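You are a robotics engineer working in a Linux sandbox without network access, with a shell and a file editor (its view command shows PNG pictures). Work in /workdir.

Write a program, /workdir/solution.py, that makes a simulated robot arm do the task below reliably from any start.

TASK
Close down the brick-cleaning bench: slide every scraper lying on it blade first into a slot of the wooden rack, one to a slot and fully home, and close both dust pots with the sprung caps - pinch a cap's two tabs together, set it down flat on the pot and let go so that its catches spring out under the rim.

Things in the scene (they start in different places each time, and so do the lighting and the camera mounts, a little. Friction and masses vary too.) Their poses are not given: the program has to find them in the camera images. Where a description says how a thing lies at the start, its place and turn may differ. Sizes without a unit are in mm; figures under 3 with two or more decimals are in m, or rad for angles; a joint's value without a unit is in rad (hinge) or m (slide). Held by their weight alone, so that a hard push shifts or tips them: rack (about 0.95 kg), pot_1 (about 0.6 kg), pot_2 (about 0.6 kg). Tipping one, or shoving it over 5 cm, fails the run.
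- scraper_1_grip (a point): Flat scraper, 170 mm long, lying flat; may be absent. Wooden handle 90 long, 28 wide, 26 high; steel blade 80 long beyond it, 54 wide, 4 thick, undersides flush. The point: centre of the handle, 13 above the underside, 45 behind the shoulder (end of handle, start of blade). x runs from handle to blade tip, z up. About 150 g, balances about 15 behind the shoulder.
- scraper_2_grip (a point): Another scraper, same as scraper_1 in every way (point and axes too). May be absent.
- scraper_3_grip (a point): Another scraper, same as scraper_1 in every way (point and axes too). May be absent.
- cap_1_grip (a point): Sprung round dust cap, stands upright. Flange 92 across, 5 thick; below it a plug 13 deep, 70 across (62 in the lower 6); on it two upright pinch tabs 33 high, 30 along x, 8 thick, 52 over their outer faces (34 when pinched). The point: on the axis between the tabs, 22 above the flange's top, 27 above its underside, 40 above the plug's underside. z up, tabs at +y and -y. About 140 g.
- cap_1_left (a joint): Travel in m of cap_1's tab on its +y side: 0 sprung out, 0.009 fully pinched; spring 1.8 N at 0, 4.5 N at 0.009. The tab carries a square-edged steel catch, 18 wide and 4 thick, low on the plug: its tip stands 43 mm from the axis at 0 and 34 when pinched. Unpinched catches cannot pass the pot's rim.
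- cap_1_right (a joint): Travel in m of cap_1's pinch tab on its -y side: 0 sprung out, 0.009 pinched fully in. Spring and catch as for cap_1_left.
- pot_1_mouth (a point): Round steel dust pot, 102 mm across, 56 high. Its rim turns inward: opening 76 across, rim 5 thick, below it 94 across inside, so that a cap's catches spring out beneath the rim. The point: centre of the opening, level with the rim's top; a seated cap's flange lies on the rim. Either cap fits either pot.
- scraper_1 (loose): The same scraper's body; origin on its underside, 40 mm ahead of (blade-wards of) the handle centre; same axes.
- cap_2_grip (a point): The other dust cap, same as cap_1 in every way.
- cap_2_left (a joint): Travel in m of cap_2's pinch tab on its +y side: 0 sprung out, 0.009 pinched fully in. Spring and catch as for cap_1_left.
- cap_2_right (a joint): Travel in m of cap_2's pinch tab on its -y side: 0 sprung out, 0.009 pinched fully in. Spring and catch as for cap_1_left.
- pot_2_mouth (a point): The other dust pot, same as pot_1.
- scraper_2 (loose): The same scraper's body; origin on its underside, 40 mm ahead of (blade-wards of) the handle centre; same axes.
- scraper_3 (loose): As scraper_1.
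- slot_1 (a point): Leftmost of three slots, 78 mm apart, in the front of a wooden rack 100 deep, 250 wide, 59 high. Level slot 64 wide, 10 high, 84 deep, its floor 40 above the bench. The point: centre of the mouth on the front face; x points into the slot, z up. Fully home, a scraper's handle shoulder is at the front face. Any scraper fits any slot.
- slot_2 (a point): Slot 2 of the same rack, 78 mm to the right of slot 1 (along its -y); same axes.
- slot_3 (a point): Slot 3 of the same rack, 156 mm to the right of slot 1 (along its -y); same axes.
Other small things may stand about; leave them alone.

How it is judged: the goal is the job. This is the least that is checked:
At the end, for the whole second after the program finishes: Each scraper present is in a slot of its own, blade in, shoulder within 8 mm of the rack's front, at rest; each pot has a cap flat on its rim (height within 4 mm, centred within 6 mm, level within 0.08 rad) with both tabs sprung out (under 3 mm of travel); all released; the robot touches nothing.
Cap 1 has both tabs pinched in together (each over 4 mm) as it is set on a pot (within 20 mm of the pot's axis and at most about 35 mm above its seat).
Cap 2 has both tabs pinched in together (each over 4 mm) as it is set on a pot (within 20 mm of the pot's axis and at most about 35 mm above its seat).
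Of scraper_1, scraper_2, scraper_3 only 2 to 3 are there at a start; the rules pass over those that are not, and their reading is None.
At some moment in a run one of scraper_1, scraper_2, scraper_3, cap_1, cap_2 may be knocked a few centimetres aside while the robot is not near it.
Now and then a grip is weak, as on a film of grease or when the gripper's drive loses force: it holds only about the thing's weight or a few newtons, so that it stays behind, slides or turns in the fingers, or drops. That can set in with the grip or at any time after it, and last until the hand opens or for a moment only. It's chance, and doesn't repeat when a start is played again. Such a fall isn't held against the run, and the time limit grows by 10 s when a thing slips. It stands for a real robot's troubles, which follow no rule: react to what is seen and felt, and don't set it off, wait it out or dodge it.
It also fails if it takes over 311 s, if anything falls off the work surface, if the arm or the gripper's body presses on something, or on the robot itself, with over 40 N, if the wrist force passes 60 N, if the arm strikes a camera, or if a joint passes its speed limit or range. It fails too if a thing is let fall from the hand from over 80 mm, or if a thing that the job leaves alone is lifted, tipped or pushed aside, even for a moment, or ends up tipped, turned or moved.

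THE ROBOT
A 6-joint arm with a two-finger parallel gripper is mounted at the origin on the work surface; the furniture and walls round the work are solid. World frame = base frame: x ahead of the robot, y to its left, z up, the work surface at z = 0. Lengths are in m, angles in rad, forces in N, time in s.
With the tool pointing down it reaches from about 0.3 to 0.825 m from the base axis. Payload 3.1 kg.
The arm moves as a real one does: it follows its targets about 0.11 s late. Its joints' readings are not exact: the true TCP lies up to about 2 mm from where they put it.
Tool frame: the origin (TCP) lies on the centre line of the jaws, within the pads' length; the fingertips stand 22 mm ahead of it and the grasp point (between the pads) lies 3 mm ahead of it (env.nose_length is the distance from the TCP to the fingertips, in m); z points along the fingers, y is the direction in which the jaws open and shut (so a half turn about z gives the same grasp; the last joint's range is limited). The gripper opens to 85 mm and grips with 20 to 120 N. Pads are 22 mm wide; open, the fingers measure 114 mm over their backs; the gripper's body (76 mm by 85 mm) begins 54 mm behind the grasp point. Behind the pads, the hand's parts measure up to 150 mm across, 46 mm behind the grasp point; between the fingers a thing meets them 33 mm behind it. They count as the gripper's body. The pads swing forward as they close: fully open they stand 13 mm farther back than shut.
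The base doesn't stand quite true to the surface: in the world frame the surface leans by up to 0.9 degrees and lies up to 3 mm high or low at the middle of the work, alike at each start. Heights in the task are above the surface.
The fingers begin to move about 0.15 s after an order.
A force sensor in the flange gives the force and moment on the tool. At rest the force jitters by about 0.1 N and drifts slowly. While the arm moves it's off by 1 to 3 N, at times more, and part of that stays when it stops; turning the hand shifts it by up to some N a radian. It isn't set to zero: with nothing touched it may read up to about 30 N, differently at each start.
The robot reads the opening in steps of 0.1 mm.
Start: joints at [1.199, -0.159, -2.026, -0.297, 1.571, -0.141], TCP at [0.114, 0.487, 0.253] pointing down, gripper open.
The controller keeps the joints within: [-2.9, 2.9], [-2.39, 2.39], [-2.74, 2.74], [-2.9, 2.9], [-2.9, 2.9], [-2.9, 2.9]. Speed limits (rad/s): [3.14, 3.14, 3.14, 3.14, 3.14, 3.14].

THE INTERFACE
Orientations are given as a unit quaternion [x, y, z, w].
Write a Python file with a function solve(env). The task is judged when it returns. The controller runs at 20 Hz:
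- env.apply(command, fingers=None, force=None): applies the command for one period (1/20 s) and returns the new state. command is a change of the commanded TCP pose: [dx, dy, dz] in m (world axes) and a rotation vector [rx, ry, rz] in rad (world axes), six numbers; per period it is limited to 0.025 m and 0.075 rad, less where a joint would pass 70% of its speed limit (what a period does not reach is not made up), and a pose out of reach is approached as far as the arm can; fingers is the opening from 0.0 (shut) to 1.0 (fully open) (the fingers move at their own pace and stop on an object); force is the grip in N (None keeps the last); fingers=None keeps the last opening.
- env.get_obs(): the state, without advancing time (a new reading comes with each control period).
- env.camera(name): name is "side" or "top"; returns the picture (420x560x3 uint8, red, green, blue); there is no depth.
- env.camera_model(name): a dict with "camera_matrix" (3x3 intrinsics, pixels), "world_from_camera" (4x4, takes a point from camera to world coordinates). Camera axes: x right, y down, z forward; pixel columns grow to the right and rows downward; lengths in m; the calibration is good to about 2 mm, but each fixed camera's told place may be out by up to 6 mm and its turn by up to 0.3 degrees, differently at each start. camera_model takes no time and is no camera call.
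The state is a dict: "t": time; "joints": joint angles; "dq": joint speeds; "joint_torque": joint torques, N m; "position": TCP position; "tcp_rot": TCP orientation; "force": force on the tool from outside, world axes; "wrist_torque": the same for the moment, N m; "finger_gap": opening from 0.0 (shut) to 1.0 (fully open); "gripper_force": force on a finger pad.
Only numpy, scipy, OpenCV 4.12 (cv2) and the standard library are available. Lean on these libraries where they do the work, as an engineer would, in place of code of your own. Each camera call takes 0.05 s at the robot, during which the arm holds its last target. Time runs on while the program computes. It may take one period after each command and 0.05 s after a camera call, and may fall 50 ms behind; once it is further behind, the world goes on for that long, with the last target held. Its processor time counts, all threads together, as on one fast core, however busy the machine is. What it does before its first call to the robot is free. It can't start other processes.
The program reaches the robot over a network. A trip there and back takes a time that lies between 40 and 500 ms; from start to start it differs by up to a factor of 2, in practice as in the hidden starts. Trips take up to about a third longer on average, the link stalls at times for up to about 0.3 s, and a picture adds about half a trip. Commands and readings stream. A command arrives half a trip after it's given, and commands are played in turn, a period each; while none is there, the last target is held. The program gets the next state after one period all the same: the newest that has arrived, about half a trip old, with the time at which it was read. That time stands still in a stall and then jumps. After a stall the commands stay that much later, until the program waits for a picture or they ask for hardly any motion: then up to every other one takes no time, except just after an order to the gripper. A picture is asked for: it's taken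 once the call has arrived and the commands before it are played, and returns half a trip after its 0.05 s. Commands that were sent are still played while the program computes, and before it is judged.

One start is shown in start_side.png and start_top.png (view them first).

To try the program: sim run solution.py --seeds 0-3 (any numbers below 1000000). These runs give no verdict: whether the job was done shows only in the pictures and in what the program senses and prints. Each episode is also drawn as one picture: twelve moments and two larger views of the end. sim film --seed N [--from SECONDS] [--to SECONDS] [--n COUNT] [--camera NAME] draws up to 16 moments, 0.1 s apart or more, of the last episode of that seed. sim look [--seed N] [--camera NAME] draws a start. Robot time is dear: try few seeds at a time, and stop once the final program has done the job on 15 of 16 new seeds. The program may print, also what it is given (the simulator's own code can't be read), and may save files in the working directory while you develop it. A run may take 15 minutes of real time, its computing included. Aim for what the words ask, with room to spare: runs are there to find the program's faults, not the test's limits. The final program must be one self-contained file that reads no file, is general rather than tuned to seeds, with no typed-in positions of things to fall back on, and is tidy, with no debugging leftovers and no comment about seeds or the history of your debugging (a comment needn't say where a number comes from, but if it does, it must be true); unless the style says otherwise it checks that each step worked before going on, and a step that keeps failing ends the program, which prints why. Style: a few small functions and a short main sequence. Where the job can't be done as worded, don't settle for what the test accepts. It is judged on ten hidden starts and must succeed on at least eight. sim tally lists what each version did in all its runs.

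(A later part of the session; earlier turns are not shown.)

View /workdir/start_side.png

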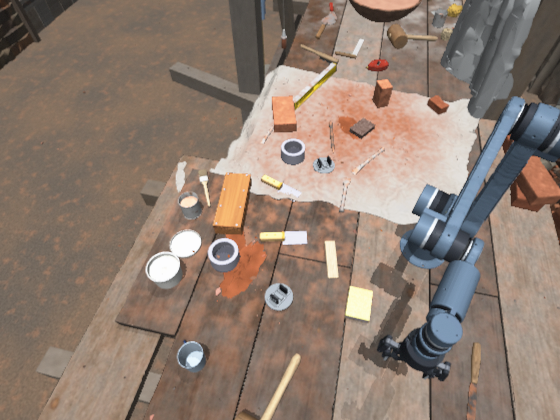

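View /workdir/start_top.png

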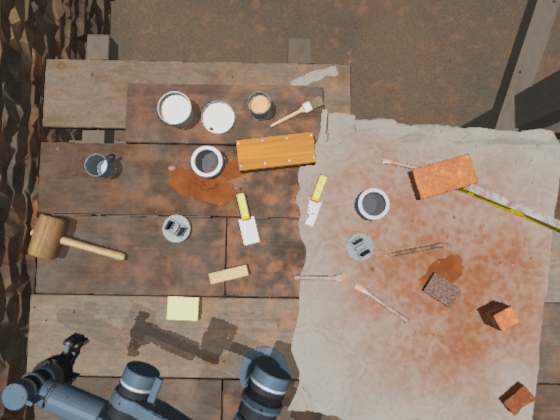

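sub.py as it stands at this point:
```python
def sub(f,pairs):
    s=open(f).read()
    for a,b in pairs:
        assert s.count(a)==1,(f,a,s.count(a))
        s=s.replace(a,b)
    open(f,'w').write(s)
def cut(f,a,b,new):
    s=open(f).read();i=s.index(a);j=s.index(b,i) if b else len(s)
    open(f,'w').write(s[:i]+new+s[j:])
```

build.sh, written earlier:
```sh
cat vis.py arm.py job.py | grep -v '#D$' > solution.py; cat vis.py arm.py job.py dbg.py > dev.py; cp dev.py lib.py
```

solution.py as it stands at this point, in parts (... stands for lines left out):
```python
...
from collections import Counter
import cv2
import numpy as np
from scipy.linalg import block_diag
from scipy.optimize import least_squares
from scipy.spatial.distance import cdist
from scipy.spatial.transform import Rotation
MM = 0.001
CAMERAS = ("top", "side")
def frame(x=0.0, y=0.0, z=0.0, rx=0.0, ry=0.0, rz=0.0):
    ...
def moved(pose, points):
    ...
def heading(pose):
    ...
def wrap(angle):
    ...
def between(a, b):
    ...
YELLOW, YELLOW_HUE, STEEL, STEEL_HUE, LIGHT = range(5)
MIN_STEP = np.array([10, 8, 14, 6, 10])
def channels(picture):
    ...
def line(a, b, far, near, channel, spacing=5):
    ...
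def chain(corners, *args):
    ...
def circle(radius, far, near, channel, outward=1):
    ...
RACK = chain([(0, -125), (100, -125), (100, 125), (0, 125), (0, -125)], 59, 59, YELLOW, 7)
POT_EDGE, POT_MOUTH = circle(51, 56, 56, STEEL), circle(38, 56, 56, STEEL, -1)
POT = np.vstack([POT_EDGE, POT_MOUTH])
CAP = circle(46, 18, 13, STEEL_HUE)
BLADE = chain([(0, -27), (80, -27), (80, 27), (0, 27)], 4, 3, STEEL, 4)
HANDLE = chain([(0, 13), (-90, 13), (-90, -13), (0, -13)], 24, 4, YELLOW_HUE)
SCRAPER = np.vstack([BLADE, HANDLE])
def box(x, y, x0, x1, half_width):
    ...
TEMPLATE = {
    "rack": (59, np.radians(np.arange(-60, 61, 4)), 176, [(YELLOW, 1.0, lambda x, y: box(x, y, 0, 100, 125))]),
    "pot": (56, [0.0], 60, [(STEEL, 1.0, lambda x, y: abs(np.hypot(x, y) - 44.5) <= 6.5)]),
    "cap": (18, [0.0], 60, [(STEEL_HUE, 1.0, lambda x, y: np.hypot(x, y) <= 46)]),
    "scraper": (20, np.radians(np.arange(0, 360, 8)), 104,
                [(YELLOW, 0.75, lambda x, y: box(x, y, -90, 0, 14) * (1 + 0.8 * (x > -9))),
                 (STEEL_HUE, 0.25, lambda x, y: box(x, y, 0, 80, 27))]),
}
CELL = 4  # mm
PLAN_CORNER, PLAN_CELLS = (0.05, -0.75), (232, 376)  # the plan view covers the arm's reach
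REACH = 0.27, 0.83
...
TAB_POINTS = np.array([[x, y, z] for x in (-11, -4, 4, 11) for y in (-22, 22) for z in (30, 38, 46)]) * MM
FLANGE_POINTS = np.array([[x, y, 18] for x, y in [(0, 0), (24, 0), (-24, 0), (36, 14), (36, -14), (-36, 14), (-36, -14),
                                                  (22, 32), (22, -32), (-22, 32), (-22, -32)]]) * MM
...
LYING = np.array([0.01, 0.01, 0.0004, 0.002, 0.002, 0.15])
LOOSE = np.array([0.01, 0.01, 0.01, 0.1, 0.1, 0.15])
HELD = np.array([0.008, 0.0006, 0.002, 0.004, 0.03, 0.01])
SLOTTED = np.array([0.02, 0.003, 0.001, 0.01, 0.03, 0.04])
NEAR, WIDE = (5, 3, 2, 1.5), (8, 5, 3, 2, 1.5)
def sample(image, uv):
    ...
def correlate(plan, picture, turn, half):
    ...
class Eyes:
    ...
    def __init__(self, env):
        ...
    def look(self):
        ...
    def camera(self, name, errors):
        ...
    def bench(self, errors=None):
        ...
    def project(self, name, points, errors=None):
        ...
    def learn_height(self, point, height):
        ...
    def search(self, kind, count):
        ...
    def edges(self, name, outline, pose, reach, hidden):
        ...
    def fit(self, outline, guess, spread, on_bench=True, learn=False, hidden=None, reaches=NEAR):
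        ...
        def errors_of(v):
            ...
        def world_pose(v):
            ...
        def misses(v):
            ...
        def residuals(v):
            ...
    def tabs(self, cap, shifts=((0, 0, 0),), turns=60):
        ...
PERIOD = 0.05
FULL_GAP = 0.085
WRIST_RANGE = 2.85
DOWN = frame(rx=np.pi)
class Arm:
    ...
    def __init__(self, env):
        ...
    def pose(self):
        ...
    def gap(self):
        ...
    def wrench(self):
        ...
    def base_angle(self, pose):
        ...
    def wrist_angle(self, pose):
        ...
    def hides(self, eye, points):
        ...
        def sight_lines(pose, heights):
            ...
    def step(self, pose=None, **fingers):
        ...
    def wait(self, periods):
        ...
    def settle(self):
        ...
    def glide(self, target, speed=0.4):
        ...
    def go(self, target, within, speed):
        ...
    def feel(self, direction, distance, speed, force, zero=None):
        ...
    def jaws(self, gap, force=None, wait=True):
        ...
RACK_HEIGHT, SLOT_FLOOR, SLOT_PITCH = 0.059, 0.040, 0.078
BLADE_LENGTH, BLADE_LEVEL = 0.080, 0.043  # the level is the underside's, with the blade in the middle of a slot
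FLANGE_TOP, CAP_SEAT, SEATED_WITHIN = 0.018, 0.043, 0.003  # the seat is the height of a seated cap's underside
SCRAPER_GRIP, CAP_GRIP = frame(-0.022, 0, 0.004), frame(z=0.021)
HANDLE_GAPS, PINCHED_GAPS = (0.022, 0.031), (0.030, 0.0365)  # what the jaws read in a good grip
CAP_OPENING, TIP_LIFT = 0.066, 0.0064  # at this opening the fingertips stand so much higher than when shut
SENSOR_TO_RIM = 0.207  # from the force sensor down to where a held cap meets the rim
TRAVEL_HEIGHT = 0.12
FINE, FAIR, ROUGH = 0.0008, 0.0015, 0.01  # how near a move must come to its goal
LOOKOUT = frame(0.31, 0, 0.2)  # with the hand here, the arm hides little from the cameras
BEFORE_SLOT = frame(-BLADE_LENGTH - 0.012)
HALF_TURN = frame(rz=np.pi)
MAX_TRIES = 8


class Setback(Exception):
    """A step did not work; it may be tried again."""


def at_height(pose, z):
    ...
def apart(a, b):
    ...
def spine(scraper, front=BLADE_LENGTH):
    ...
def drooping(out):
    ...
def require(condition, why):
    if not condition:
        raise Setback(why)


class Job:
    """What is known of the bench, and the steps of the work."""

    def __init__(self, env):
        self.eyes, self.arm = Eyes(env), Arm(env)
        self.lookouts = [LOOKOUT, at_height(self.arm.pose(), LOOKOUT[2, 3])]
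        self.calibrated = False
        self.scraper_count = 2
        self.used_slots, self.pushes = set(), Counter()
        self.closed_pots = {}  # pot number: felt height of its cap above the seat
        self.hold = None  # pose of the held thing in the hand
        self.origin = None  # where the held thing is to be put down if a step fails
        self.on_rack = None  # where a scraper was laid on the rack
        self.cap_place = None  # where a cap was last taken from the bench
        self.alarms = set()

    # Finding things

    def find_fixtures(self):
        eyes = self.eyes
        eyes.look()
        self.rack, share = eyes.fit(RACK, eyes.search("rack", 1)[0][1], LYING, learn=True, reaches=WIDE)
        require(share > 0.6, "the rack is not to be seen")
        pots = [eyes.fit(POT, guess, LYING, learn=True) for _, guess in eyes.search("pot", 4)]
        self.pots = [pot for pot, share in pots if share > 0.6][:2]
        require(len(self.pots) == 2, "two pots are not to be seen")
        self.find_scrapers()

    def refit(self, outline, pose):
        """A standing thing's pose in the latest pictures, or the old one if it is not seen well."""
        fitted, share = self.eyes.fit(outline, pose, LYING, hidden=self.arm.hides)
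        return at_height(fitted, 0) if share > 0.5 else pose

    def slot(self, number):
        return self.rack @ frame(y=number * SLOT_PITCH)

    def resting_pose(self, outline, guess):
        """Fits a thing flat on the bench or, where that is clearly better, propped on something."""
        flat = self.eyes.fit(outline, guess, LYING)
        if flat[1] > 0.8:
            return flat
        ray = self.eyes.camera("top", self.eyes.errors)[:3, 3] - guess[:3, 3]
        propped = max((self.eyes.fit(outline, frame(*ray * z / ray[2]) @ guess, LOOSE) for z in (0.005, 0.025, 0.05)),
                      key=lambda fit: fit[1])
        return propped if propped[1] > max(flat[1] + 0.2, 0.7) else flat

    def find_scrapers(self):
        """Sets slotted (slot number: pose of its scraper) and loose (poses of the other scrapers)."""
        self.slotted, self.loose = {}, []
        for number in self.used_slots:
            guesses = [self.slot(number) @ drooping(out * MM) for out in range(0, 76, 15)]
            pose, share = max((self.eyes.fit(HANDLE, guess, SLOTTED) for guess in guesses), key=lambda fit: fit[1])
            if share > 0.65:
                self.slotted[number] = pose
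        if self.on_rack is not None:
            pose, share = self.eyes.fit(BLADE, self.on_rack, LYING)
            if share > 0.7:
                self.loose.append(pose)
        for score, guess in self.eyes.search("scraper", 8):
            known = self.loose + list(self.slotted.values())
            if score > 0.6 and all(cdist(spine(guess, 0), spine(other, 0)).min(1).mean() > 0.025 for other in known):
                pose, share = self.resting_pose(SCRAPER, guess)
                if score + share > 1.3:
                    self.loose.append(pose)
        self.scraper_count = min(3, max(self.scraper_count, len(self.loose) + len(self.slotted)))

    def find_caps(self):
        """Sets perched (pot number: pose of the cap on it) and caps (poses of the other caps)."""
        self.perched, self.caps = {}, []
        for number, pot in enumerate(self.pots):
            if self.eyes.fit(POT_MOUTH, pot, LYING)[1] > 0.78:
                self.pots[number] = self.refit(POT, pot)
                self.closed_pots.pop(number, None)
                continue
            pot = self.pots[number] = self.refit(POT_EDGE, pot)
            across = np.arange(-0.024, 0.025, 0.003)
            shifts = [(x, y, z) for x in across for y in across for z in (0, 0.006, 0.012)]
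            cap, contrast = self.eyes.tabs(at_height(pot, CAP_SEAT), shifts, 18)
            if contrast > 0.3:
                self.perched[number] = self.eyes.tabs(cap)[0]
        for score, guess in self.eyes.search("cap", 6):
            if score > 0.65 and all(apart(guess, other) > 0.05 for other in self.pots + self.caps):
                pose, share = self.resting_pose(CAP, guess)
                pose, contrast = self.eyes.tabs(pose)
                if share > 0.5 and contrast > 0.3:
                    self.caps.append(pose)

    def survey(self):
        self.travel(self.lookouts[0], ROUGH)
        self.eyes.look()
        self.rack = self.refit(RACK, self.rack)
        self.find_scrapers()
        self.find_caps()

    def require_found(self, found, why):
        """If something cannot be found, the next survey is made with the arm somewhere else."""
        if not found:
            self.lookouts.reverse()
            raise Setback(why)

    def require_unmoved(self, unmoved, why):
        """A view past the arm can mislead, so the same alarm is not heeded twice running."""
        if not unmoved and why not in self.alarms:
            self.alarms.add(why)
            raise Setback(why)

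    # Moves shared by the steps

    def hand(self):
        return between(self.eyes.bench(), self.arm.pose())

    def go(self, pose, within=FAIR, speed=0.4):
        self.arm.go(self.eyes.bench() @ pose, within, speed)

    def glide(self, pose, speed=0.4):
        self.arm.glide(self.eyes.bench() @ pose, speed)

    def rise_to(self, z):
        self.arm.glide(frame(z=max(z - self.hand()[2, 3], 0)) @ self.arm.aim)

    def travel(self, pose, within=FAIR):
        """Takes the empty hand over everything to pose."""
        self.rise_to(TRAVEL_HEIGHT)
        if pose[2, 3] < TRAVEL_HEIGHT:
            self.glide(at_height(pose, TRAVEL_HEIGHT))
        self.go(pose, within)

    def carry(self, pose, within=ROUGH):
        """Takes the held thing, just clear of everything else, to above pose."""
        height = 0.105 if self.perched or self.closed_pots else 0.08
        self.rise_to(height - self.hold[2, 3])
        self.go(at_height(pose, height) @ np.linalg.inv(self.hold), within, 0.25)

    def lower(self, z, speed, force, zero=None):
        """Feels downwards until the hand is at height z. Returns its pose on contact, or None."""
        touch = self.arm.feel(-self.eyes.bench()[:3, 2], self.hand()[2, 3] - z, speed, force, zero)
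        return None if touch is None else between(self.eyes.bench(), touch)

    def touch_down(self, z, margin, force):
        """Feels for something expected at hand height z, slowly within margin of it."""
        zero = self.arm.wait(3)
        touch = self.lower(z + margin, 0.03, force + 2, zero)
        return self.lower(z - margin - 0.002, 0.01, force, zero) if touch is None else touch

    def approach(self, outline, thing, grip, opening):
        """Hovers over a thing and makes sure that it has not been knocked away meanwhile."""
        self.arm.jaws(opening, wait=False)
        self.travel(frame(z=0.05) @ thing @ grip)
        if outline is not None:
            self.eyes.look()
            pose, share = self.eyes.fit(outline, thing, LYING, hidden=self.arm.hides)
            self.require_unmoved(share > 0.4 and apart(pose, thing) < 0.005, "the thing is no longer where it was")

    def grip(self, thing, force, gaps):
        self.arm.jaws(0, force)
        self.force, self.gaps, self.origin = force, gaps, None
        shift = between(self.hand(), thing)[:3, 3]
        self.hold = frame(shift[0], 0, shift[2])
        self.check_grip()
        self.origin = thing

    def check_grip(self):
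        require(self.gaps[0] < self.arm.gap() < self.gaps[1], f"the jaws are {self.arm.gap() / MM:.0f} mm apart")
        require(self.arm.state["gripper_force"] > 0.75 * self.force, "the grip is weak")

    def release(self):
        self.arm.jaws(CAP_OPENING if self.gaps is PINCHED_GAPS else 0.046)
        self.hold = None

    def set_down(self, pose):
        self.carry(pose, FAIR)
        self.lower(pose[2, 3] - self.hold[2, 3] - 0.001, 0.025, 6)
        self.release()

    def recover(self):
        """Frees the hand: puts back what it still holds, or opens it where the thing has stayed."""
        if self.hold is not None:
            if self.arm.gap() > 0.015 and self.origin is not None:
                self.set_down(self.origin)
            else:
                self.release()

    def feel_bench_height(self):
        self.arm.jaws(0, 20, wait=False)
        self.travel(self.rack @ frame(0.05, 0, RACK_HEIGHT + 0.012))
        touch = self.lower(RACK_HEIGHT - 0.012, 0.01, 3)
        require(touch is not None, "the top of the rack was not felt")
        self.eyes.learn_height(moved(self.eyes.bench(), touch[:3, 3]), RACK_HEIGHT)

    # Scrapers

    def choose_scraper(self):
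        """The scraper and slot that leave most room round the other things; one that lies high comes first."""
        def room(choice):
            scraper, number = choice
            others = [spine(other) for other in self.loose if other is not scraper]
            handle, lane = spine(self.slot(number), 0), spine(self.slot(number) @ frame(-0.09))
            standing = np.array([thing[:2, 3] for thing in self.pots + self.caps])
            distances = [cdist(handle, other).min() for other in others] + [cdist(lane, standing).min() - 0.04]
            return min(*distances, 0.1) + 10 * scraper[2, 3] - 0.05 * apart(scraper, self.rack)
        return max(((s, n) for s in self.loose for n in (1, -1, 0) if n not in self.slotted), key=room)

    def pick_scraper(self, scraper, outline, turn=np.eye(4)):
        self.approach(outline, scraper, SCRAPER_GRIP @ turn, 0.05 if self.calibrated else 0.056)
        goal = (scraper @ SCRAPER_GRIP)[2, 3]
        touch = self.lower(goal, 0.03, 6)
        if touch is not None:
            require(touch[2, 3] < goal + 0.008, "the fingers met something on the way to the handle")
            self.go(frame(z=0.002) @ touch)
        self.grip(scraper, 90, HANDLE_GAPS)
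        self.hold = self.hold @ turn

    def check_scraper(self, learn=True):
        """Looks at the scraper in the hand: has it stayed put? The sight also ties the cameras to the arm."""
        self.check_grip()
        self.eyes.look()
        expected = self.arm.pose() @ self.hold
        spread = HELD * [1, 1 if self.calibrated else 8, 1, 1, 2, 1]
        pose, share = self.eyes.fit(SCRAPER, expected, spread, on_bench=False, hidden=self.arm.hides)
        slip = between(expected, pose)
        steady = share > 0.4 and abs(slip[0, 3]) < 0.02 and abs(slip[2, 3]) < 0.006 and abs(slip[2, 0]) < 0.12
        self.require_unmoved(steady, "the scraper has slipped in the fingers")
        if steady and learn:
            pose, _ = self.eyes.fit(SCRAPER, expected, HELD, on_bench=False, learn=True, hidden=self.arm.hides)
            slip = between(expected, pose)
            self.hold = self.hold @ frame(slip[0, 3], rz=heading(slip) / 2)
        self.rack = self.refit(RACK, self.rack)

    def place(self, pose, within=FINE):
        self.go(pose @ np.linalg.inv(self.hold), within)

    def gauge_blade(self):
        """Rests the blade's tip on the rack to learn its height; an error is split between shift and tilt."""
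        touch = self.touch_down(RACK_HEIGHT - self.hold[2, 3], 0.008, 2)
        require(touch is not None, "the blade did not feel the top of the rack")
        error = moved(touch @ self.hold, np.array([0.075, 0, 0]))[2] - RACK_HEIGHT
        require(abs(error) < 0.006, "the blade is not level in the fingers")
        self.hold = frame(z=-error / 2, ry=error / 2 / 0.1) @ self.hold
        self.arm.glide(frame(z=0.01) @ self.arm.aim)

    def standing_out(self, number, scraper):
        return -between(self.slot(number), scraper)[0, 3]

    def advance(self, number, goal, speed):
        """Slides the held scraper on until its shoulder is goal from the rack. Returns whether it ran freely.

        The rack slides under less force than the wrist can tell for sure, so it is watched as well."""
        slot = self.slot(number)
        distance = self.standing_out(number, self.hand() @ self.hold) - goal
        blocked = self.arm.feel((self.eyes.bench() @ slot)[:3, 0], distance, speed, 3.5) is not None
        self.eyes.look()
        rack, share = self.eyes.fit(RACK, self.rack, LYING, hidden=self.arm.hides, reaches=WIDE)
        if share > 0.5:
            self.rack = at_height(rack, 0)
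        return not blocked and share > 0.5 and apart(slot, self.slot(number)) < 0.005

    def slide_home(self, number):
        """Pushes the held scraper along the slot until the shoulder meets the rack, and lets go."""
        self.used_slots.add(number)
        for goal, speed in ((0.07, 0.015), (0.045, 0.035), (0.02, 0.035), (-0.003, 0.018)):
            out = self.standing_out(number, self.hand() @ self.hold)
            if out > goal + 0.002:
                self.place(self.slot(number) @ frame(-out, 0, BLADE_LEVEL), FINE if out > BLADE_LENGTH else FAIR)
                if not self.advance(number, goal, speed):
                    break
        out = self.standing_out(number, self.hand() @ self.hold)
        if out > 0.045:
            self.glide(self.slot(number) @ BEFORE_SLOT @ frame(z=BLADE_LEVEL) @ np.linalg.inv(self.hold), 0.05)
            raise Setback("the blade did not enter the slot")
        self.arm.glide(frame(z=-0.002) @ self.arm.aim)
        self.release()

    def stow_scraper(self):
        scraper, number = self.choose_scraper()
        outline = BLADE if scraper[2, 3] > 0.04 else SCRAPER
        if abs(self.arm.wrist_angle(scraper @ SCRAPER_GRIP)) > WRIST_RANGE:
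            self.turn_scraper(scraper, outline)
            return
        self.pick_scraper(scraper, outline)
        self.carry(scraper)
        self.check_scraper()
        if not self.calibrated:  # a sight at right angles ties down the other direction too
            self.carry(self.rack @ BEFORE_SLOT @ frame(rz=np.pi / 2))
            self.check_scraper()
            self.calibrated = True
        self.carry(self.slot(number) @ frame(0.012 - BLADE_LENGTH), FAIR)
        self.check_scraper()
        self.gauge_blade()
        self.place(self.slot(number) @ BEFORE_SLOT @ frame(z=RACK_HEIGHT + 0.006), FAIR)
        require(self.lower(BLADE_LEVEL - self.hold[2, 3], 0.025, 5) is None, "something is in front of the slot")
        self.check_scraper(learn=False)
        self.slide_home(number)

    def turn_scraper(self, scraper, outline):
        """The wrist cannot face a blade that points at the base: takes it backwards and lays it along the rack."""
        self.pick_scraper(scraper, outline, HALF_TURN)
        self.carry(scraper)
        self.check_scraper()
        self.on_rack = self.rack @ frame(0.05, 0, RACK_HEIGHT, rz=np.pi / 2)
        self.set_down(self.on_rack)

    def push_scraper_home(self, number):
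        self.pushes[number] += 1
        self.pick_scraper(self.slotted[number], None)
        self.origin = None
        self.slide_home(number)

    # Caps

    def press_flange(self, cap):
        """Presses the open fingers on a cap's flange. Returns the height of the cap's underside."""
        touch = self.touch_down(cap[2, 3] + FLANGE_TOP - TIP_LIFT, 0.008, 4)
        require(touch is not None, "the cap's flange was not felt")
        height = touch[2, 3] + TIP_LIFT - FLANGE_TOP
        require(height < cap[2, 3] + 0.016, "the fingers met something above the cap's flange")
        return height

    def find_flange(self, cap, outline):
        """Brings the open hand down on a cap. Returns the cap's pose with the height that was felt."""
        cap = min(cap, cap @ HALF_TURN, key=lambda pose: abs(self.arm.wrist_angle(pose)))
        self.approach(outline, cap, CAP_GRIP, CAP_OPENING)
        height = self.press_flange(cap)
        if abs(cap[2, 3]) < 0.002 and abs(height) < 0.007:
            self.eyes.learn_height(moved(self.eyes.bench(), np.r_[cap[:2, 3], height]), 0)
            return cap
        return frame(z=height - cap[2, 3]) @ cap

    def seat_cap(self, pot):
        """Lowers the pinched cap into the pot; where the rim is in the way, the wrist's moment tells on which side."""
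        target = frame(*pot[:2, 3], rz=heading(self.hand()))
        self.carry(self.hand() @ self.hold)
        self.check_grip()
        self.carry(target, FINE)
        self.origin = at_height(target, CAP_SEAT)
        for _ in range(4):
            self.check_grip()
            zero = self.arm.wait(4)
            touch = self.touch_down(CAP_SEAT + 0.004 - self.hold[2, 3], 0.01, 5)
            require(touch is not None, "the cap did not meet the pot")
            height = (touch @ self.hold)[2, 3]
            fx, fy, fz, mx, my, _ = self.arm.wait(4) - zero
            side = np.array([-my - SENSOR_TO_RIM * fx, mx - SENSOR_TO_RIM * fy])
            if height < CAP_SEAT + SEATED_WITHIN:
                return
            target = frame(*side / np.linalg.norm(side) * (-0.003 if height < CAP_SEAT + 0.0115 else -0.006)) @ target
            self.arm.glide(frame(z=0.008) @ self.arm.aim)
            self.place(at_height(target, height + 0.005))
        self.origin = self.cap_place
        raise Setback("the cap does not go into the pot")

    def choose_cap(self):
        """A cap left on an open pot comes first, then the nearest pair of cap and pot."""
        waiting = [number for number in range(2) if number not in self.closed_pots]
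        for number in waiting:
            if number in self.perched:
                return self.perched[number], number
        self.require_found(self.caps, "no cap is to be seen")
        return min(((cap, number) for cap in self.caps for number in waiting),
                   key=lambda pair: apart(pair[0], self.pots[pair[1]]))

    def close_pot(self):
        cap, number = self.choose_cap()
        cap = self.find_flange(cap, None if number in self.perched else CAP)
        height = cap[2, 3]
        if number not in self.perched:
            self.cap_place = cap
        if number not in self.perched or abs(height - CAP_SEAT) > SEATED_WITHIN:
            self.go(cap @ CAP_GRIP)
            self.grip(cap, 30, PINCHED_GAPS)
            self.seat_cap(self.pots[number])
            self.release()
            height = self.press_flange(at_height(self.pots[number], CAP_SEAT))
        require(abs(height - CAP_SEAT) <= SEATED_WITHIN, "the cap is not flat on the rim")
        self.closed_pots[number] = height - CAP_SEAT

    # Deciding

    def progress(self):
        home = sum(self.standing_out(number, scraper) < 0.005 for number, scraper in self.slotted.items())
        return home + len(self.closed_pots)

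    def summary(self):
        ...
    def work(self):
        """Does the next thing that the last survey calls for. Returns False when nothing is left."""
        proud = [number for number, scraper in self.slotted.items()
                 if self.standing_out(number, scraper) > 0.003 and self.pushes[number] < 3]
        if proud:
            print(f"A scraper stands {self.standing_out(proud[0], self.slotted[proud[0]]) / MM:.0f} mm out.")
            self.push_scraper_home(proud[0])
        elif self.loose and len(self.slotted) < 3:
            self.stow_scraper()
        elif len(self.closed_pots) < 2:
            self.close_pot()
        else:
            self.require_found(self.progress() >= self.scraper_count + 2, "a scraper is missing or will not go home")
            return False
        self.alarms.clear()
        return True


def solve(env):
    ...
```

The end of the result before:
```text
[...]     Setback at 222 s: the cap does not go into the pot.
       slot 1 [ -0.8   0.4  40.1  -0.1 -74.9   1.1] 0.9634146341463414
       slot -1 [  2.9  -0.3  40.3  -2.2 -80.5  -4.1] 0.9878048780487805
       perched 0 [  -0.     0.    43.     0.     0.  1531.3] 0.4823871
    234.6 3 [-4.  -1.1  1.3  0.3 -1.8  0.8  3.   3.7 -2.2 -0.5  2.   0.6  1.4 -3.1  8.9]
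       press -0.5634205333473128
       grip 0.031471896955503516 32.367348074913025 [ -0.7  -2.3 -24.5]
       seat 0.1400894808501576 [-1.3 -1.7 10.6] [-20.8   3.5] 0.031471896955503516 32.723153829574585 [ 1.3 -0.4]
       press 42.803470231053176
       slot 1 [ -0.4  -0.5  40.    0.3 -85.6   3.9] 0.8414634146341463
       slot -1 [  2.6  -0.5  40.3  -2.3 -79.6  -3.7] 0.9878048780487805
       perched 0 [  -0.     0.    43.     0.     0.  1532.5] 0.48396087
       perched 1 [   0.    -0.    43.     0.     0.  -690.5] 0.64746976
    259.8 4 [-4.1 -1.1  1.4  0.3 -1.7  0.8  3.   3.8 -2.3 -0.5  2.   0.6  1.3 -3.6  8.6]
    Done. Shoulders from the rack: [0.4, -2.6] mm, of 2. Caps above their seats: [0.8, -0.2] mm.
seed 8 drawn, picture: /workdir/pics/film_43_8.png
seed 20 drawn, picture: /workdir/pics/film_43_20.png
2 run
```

```bash
cd /workdir; python3 - <<'E'
from sub import *
cut('job.py','    def choose_cap','    # Deciding','''    def pinch(self, cap):
        self.go(cap @ CAP_GRIP)
        self.grip(cap, 30, PINCHED_GAPS)

    def close_pot(self):
        """Puts a cap on an open pot, the nearest pair first."""
        pairs = [(cap, number) for cap in self.caps for number in range(2) if number not in self.closed_pots]
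        self.require_found(pairs, "no cap is to be seen")
        cap, number = min(pairs, key=lambda pair: apart(pair[0], self.pots[pair[1]]))
        self.cap_place = self.find_flange(cap, CAP)
        self.pinch(self.cap_place)
        self.seat_cap(self.pots[number])
        self.release()
        above = self.press_flange(at_height(self.pots[number], CAP_SEAT)) - CAP_SEAT
        require(abs(above) < SEATED_WITHIN, "the cap is not flat on the rim")
        self.closed_pots[number] = above

    def check_perched_cap(self, number):
        """Feels a cap that was left on a pot. If it is not seated it may lie askew, so it goes back to the bench."""
        require(self.cap_place is not None, "something lies on a pot")
        cap = self.find_flange(self.perched[number], None)
        above = cap[2, 3] - CAP_SEAT
        if abs(above) < SEATED_WITHIN:
            self.closed_pots[number] = above
        else:
            self.pinch(cap)
            self.set_down(self.cap_place)

''')
sub('job.py',[('''        if proud:
''','''        unlatched = [number for number in self.perched if number not in self.closed_pots]
        if proud:
'''),('''        elif len(self.closed_pots) < 2:
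''','''        elif unlatched:
            self.check_perched_cap(unlatched[0])
        elif len(self.closed_pots) < 2:
''')])
E
sh build.sh; python3 -m pyflakes solution.py; awk 'length>120' solution.py; sim run solution.py --seeds 100-103
```

```text
seed 100: ran (177.17 s, 12.42 s of it while the program computed)
  peaks (forces smoothed over 0.04 s; joint_speed as a share of its limit): {'wrist_N': 13.18, 'joint_speed': 0.51}
  printed:
    Done. Shoulders from the rack: [-0.1, 0.3, -0.2] mm, of 3. Caps above their seats: [0.1, 0.3] mm.
seed 101: ran (134.84 s, 11.21 s of it while the program computed)
  peaks (forces smoothed over 0.04 s; joint_speed as a share of its limit): {'wrist_N': 16.36, 'joint_speed': 0.45}
  printed:
    Done. Shoulders from the rack: [-0.6, 0.4] mm, of 2. Caps above their seats: [0.5, -0.1] mm.
seed 102: ran (272.78 s, 23.39 s of it while the program computed)
  peaks (forces smoothed over 0.04 s; joint_speed as a share of its limit): {'wrist_N': 25.27, 'joint_speed': 0.45}
  printed:
    Setback at 21 s: the fingers met something on the way to the handle.
    Setback at 31 s: the fingers met something on the way to the handle.
    Setback at 42 s: the fingers met something on the way to the handle.
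    Setback at 52 s: the fingers met something on the way to the handle.
    Setback at 63 s: the fingers met something on the way to the handle.
    Setback at 74 s: the fingers met something on the way to the handle.
    Setback at 121 s: the jaws are 0 mm apart.
    Setback at 138 s: the blade is not level in the fingers.
    Done. Shoulders from the rack: [0.7, -0.1, -0.4] mm, of 3. Caps above their seats: [-0.4, -0.1] mm.
seed 103: ran (146.22 s, 12.12 s of it while the program computed)
  peaks (forces smoothed over 0.04 s; joint_speed as a share of its limit): {'wrist_N': 13.23, 'joint_speed': 0.56}
  printed:
    Setback at 54 s: the grip is weak.
    Done. Shoulders from the rack: [-0.3, 1.0] mm, of 2. Caps above their seats: [0.0, -0.1] mm.
seed 100 drawn, picture: /workdir/pics/film_47_100.png
seed 101 drawn, picture: /workdir/pics/film_47_101.png
seed 102 drawn, picture: /workdir/pics/film_47_102.png
seed 103 drawn, picture: /workdir/pics/film_47_103.png
4 run
```

```bash
cd /workdir; sim film --seed 102 --from 14 --to 22 --n 6 --camera top; cp pics/part_102_0.png a.png 2>/dev/null; sim look --seed 102 --camera top; python3 -c "
import cv2
a=cv2.imread('pics/look_102.png');print(a.shape);cv2.imwrite('b.png',cv2.resize(a[100:290,130:430],None,fx=4,fy=4,interpolation=cv2.INTER_CUBIC))"
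```

View /workdir/pics/film_47_102.png

View /workdir/b.png

```text
picture: /workdir/pics/part_1_102.png
picture: /workdir/pics/look_3.png
[ WARN:0@0.010] global loadsave.cpp:275 findDecoder imread_('pics/look_102.png'): can't open/read file: check file path/integrity
Traceback (most recent call last):
  File "<string>", line 3, in <module>
    a=cv2.imread('pics/look_102.png');print(a.shape);cv2.imwrite('b.png',cv2.resize(a[100:290,130:430],None,fx=4,fy=4,interpolation=cv2.INTER_CUBIC))
                                            ^^^^^^^
AttributeError: 'NoneType' object has no attribute 'shape'
```

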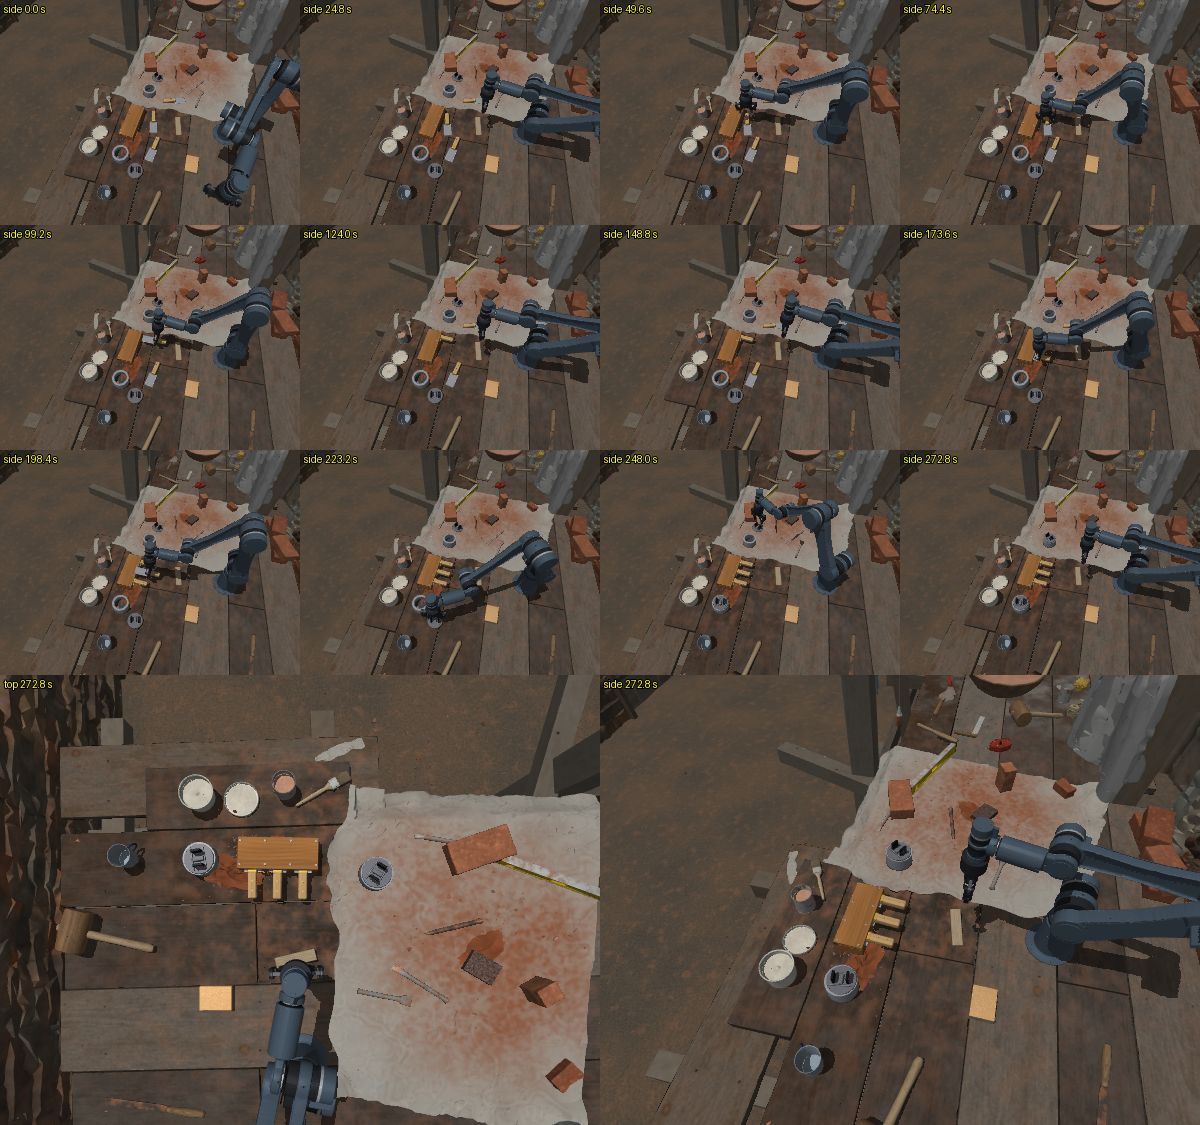

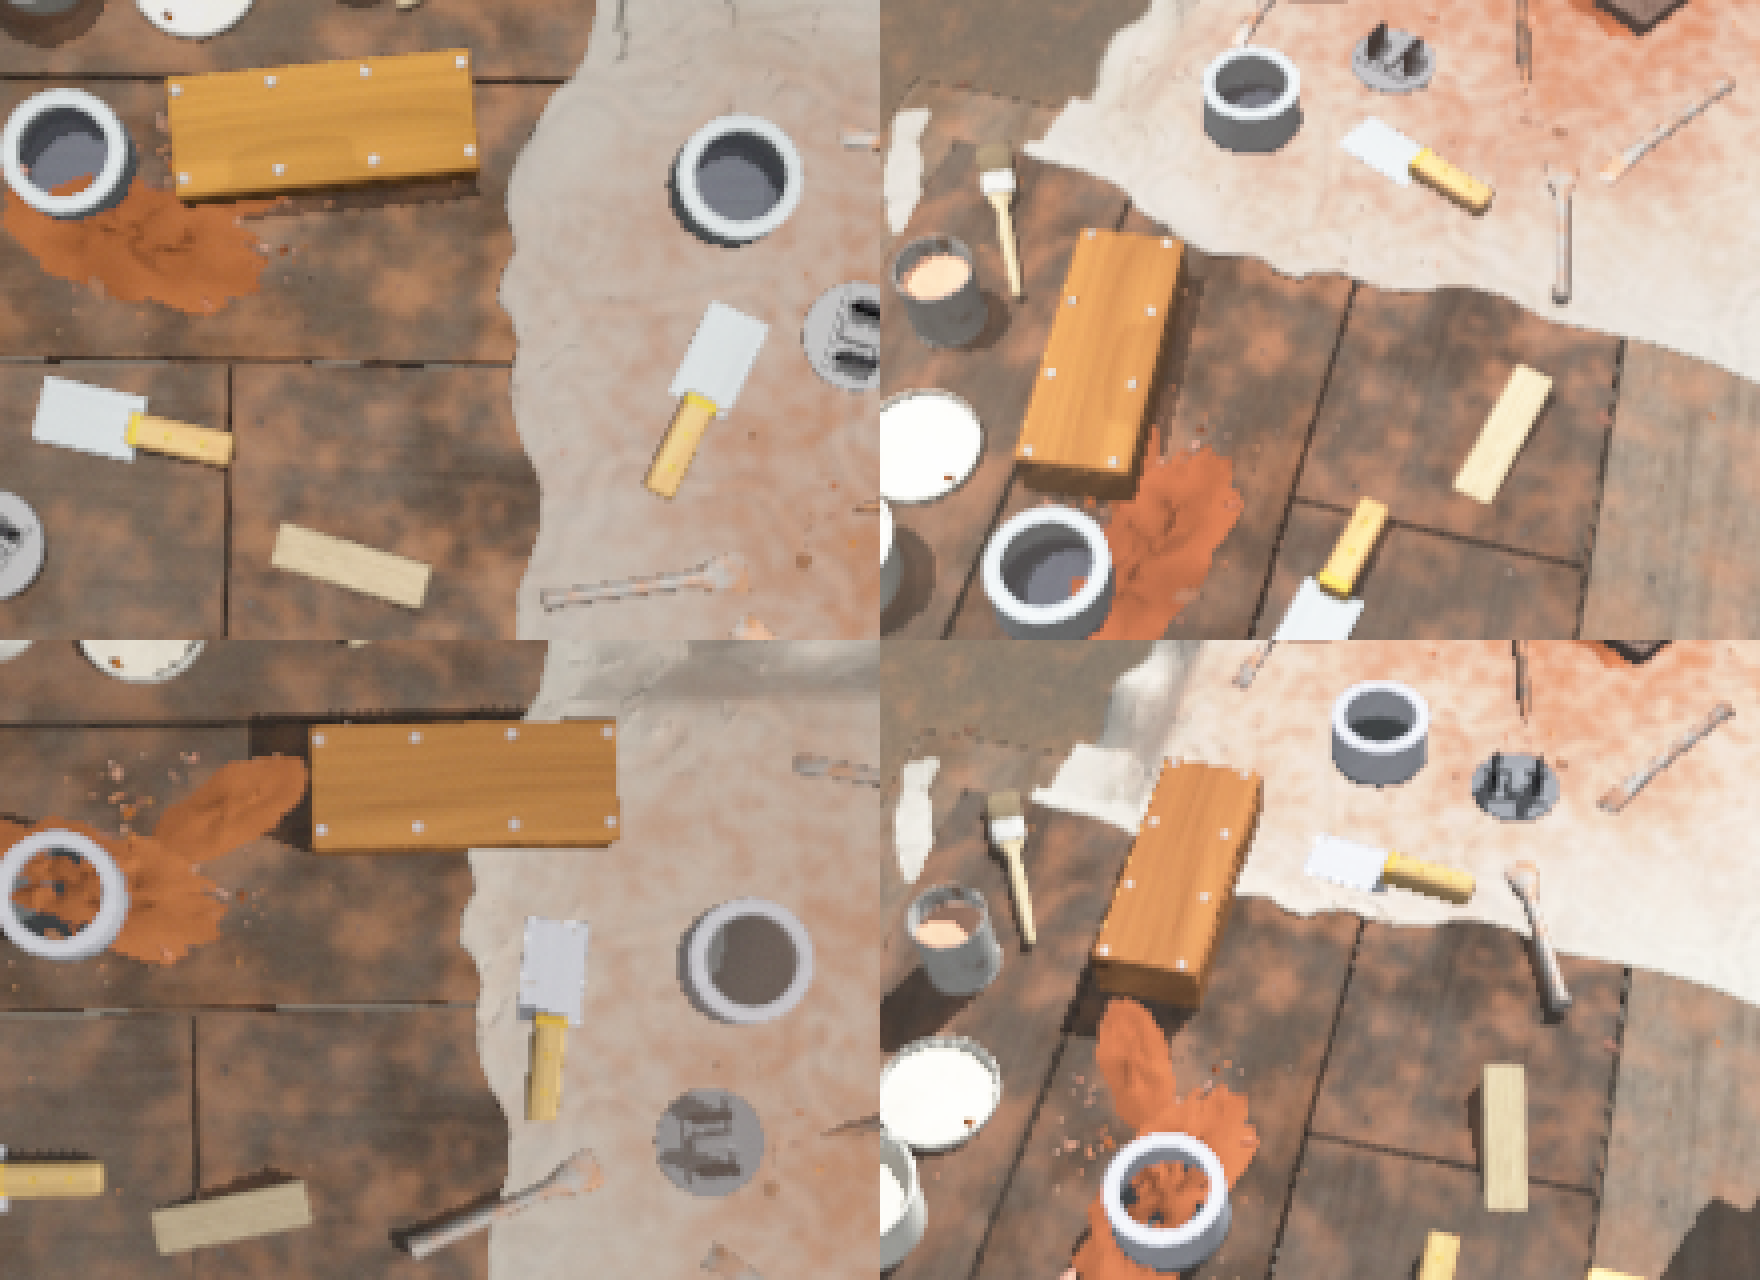

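```bash
cd /workdir; sed 's/^MAX_TRIES = 8/MAX_TRIES = 1/' dev.py > d1.py; cat rec.py >> d1.py; rm data/L_*_0[0-9][0-9].pkl.bak 2>/dev/null; mkdir -p old; mv data/L_* old/; cat >> d1.py <<'E'
_r=Job.recover
def r(self):
    self.eyes.look();_r(self)
Job.recover=r
E
sim run d1.py --seeds 102; python3 -c "
import pickle,glob,cv2,numpy as np
F=sorted(glob.glob('data/L_*'));print(F)
P=[pickle.load(open(f,'rb'))[0] for f in (F[1],F[3])]
cv2.imwrite('b.png',cv2.resize(np.vstack([np.hstack([p['top'][120:250,190:340],p['side'][130:260,190:340]]) for p in P])[...,::-1],None,fx=5,fy=5,interpolation=cv2.INTER_CUBIC))"
```

View /workdir/b.png

```text
seed 102: ran (29.3 s, 5.06 s of it while the program computed)
  peaks (forces smoothed over 0.04 s; joint_speed as a share of its limit): {'wrist_N': 23.25, 'joint_speed': 0.45}
  printed:
       scr [ 494.5   12.2    0.     0.2   -0.1 1777.6] 0.91 0.93
       scr [ 455.7  213.9   -0.    -0.    -0.1 1398.7] 0.89 0.95
       scr [  375.4  -212.1     0.      0.2     0.  -2813.7] 0.83 0.96
       scr [ 531.9   43.     0.    -0.1    0.1 1836.4] 0.89 0.98
       scr [ 456.   213.9    0.    -0.    -0.1 1400.6] 0.89 0.93
       scr [  375.3  -212.1     0.1     0.1    -0.  -2811.1] 0.83 0.82
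       cap [  532.    371.2     0.1     0.     -0.  -1417.9] 0.94 1.00 0.60
       cap [ 546.9 -416.7    0.1    0.    -0.   996. ] 0.90 0.96 0.51
    12.7 0 [ 2.7  1.  -2.7 -0.5  3.  -0.5 -2.3  1.6 -3.5 -2.4 -2.7  1.2  1.1 -2.2  8.5]
       hover [ 0.1 -0.1 -0.   0.   0.1 -2. ] 0.9797979797979798
       touched 0.01663689878563794
    Setback at 22 s: the fingers met something on the way to the handle.
       scr [ 456.1  213.9   -0.    -0.    -0.1 1401.4] 0.89 0.93
       scr [ 531.9   43.    -0.    -0.1    0.1 1835.5] 0.89 0.99
       scr [  375.3  -212.1     0.1     0.1    -0.  -2810.6] 0.82 0.82
       cap [  532.    371.2     0.1     0.1    -0.  -1418.6] 0.94 1.00 0.60
       cap [ 547.  -416.8    0.1    0.    -0.   996.7] 0.90 0.96 0.51
    26.2 0 [ 2.7  1.  -2.7 -0.5  3.  -0.5 -2.3  1.6 -3.5 -2.4 -2.7  1.2  1.1 -2.2  8.5]
    Stopped: the same step keeps failing. Shoulders from the rack: [] mm, of 3. Caps above their seats: [] mm.
seed 102 drawn, picture: /workdir/pics/film_48_102.png
1 run
['data/L_1799223603462_000.pkl', 'data/L_1799223603462_012.pkl', 'data/L_1799223603462_019.pkl', 'data/L_1799223603462_022.pkl', 'data/L_1799223603462_026.pkl']
```

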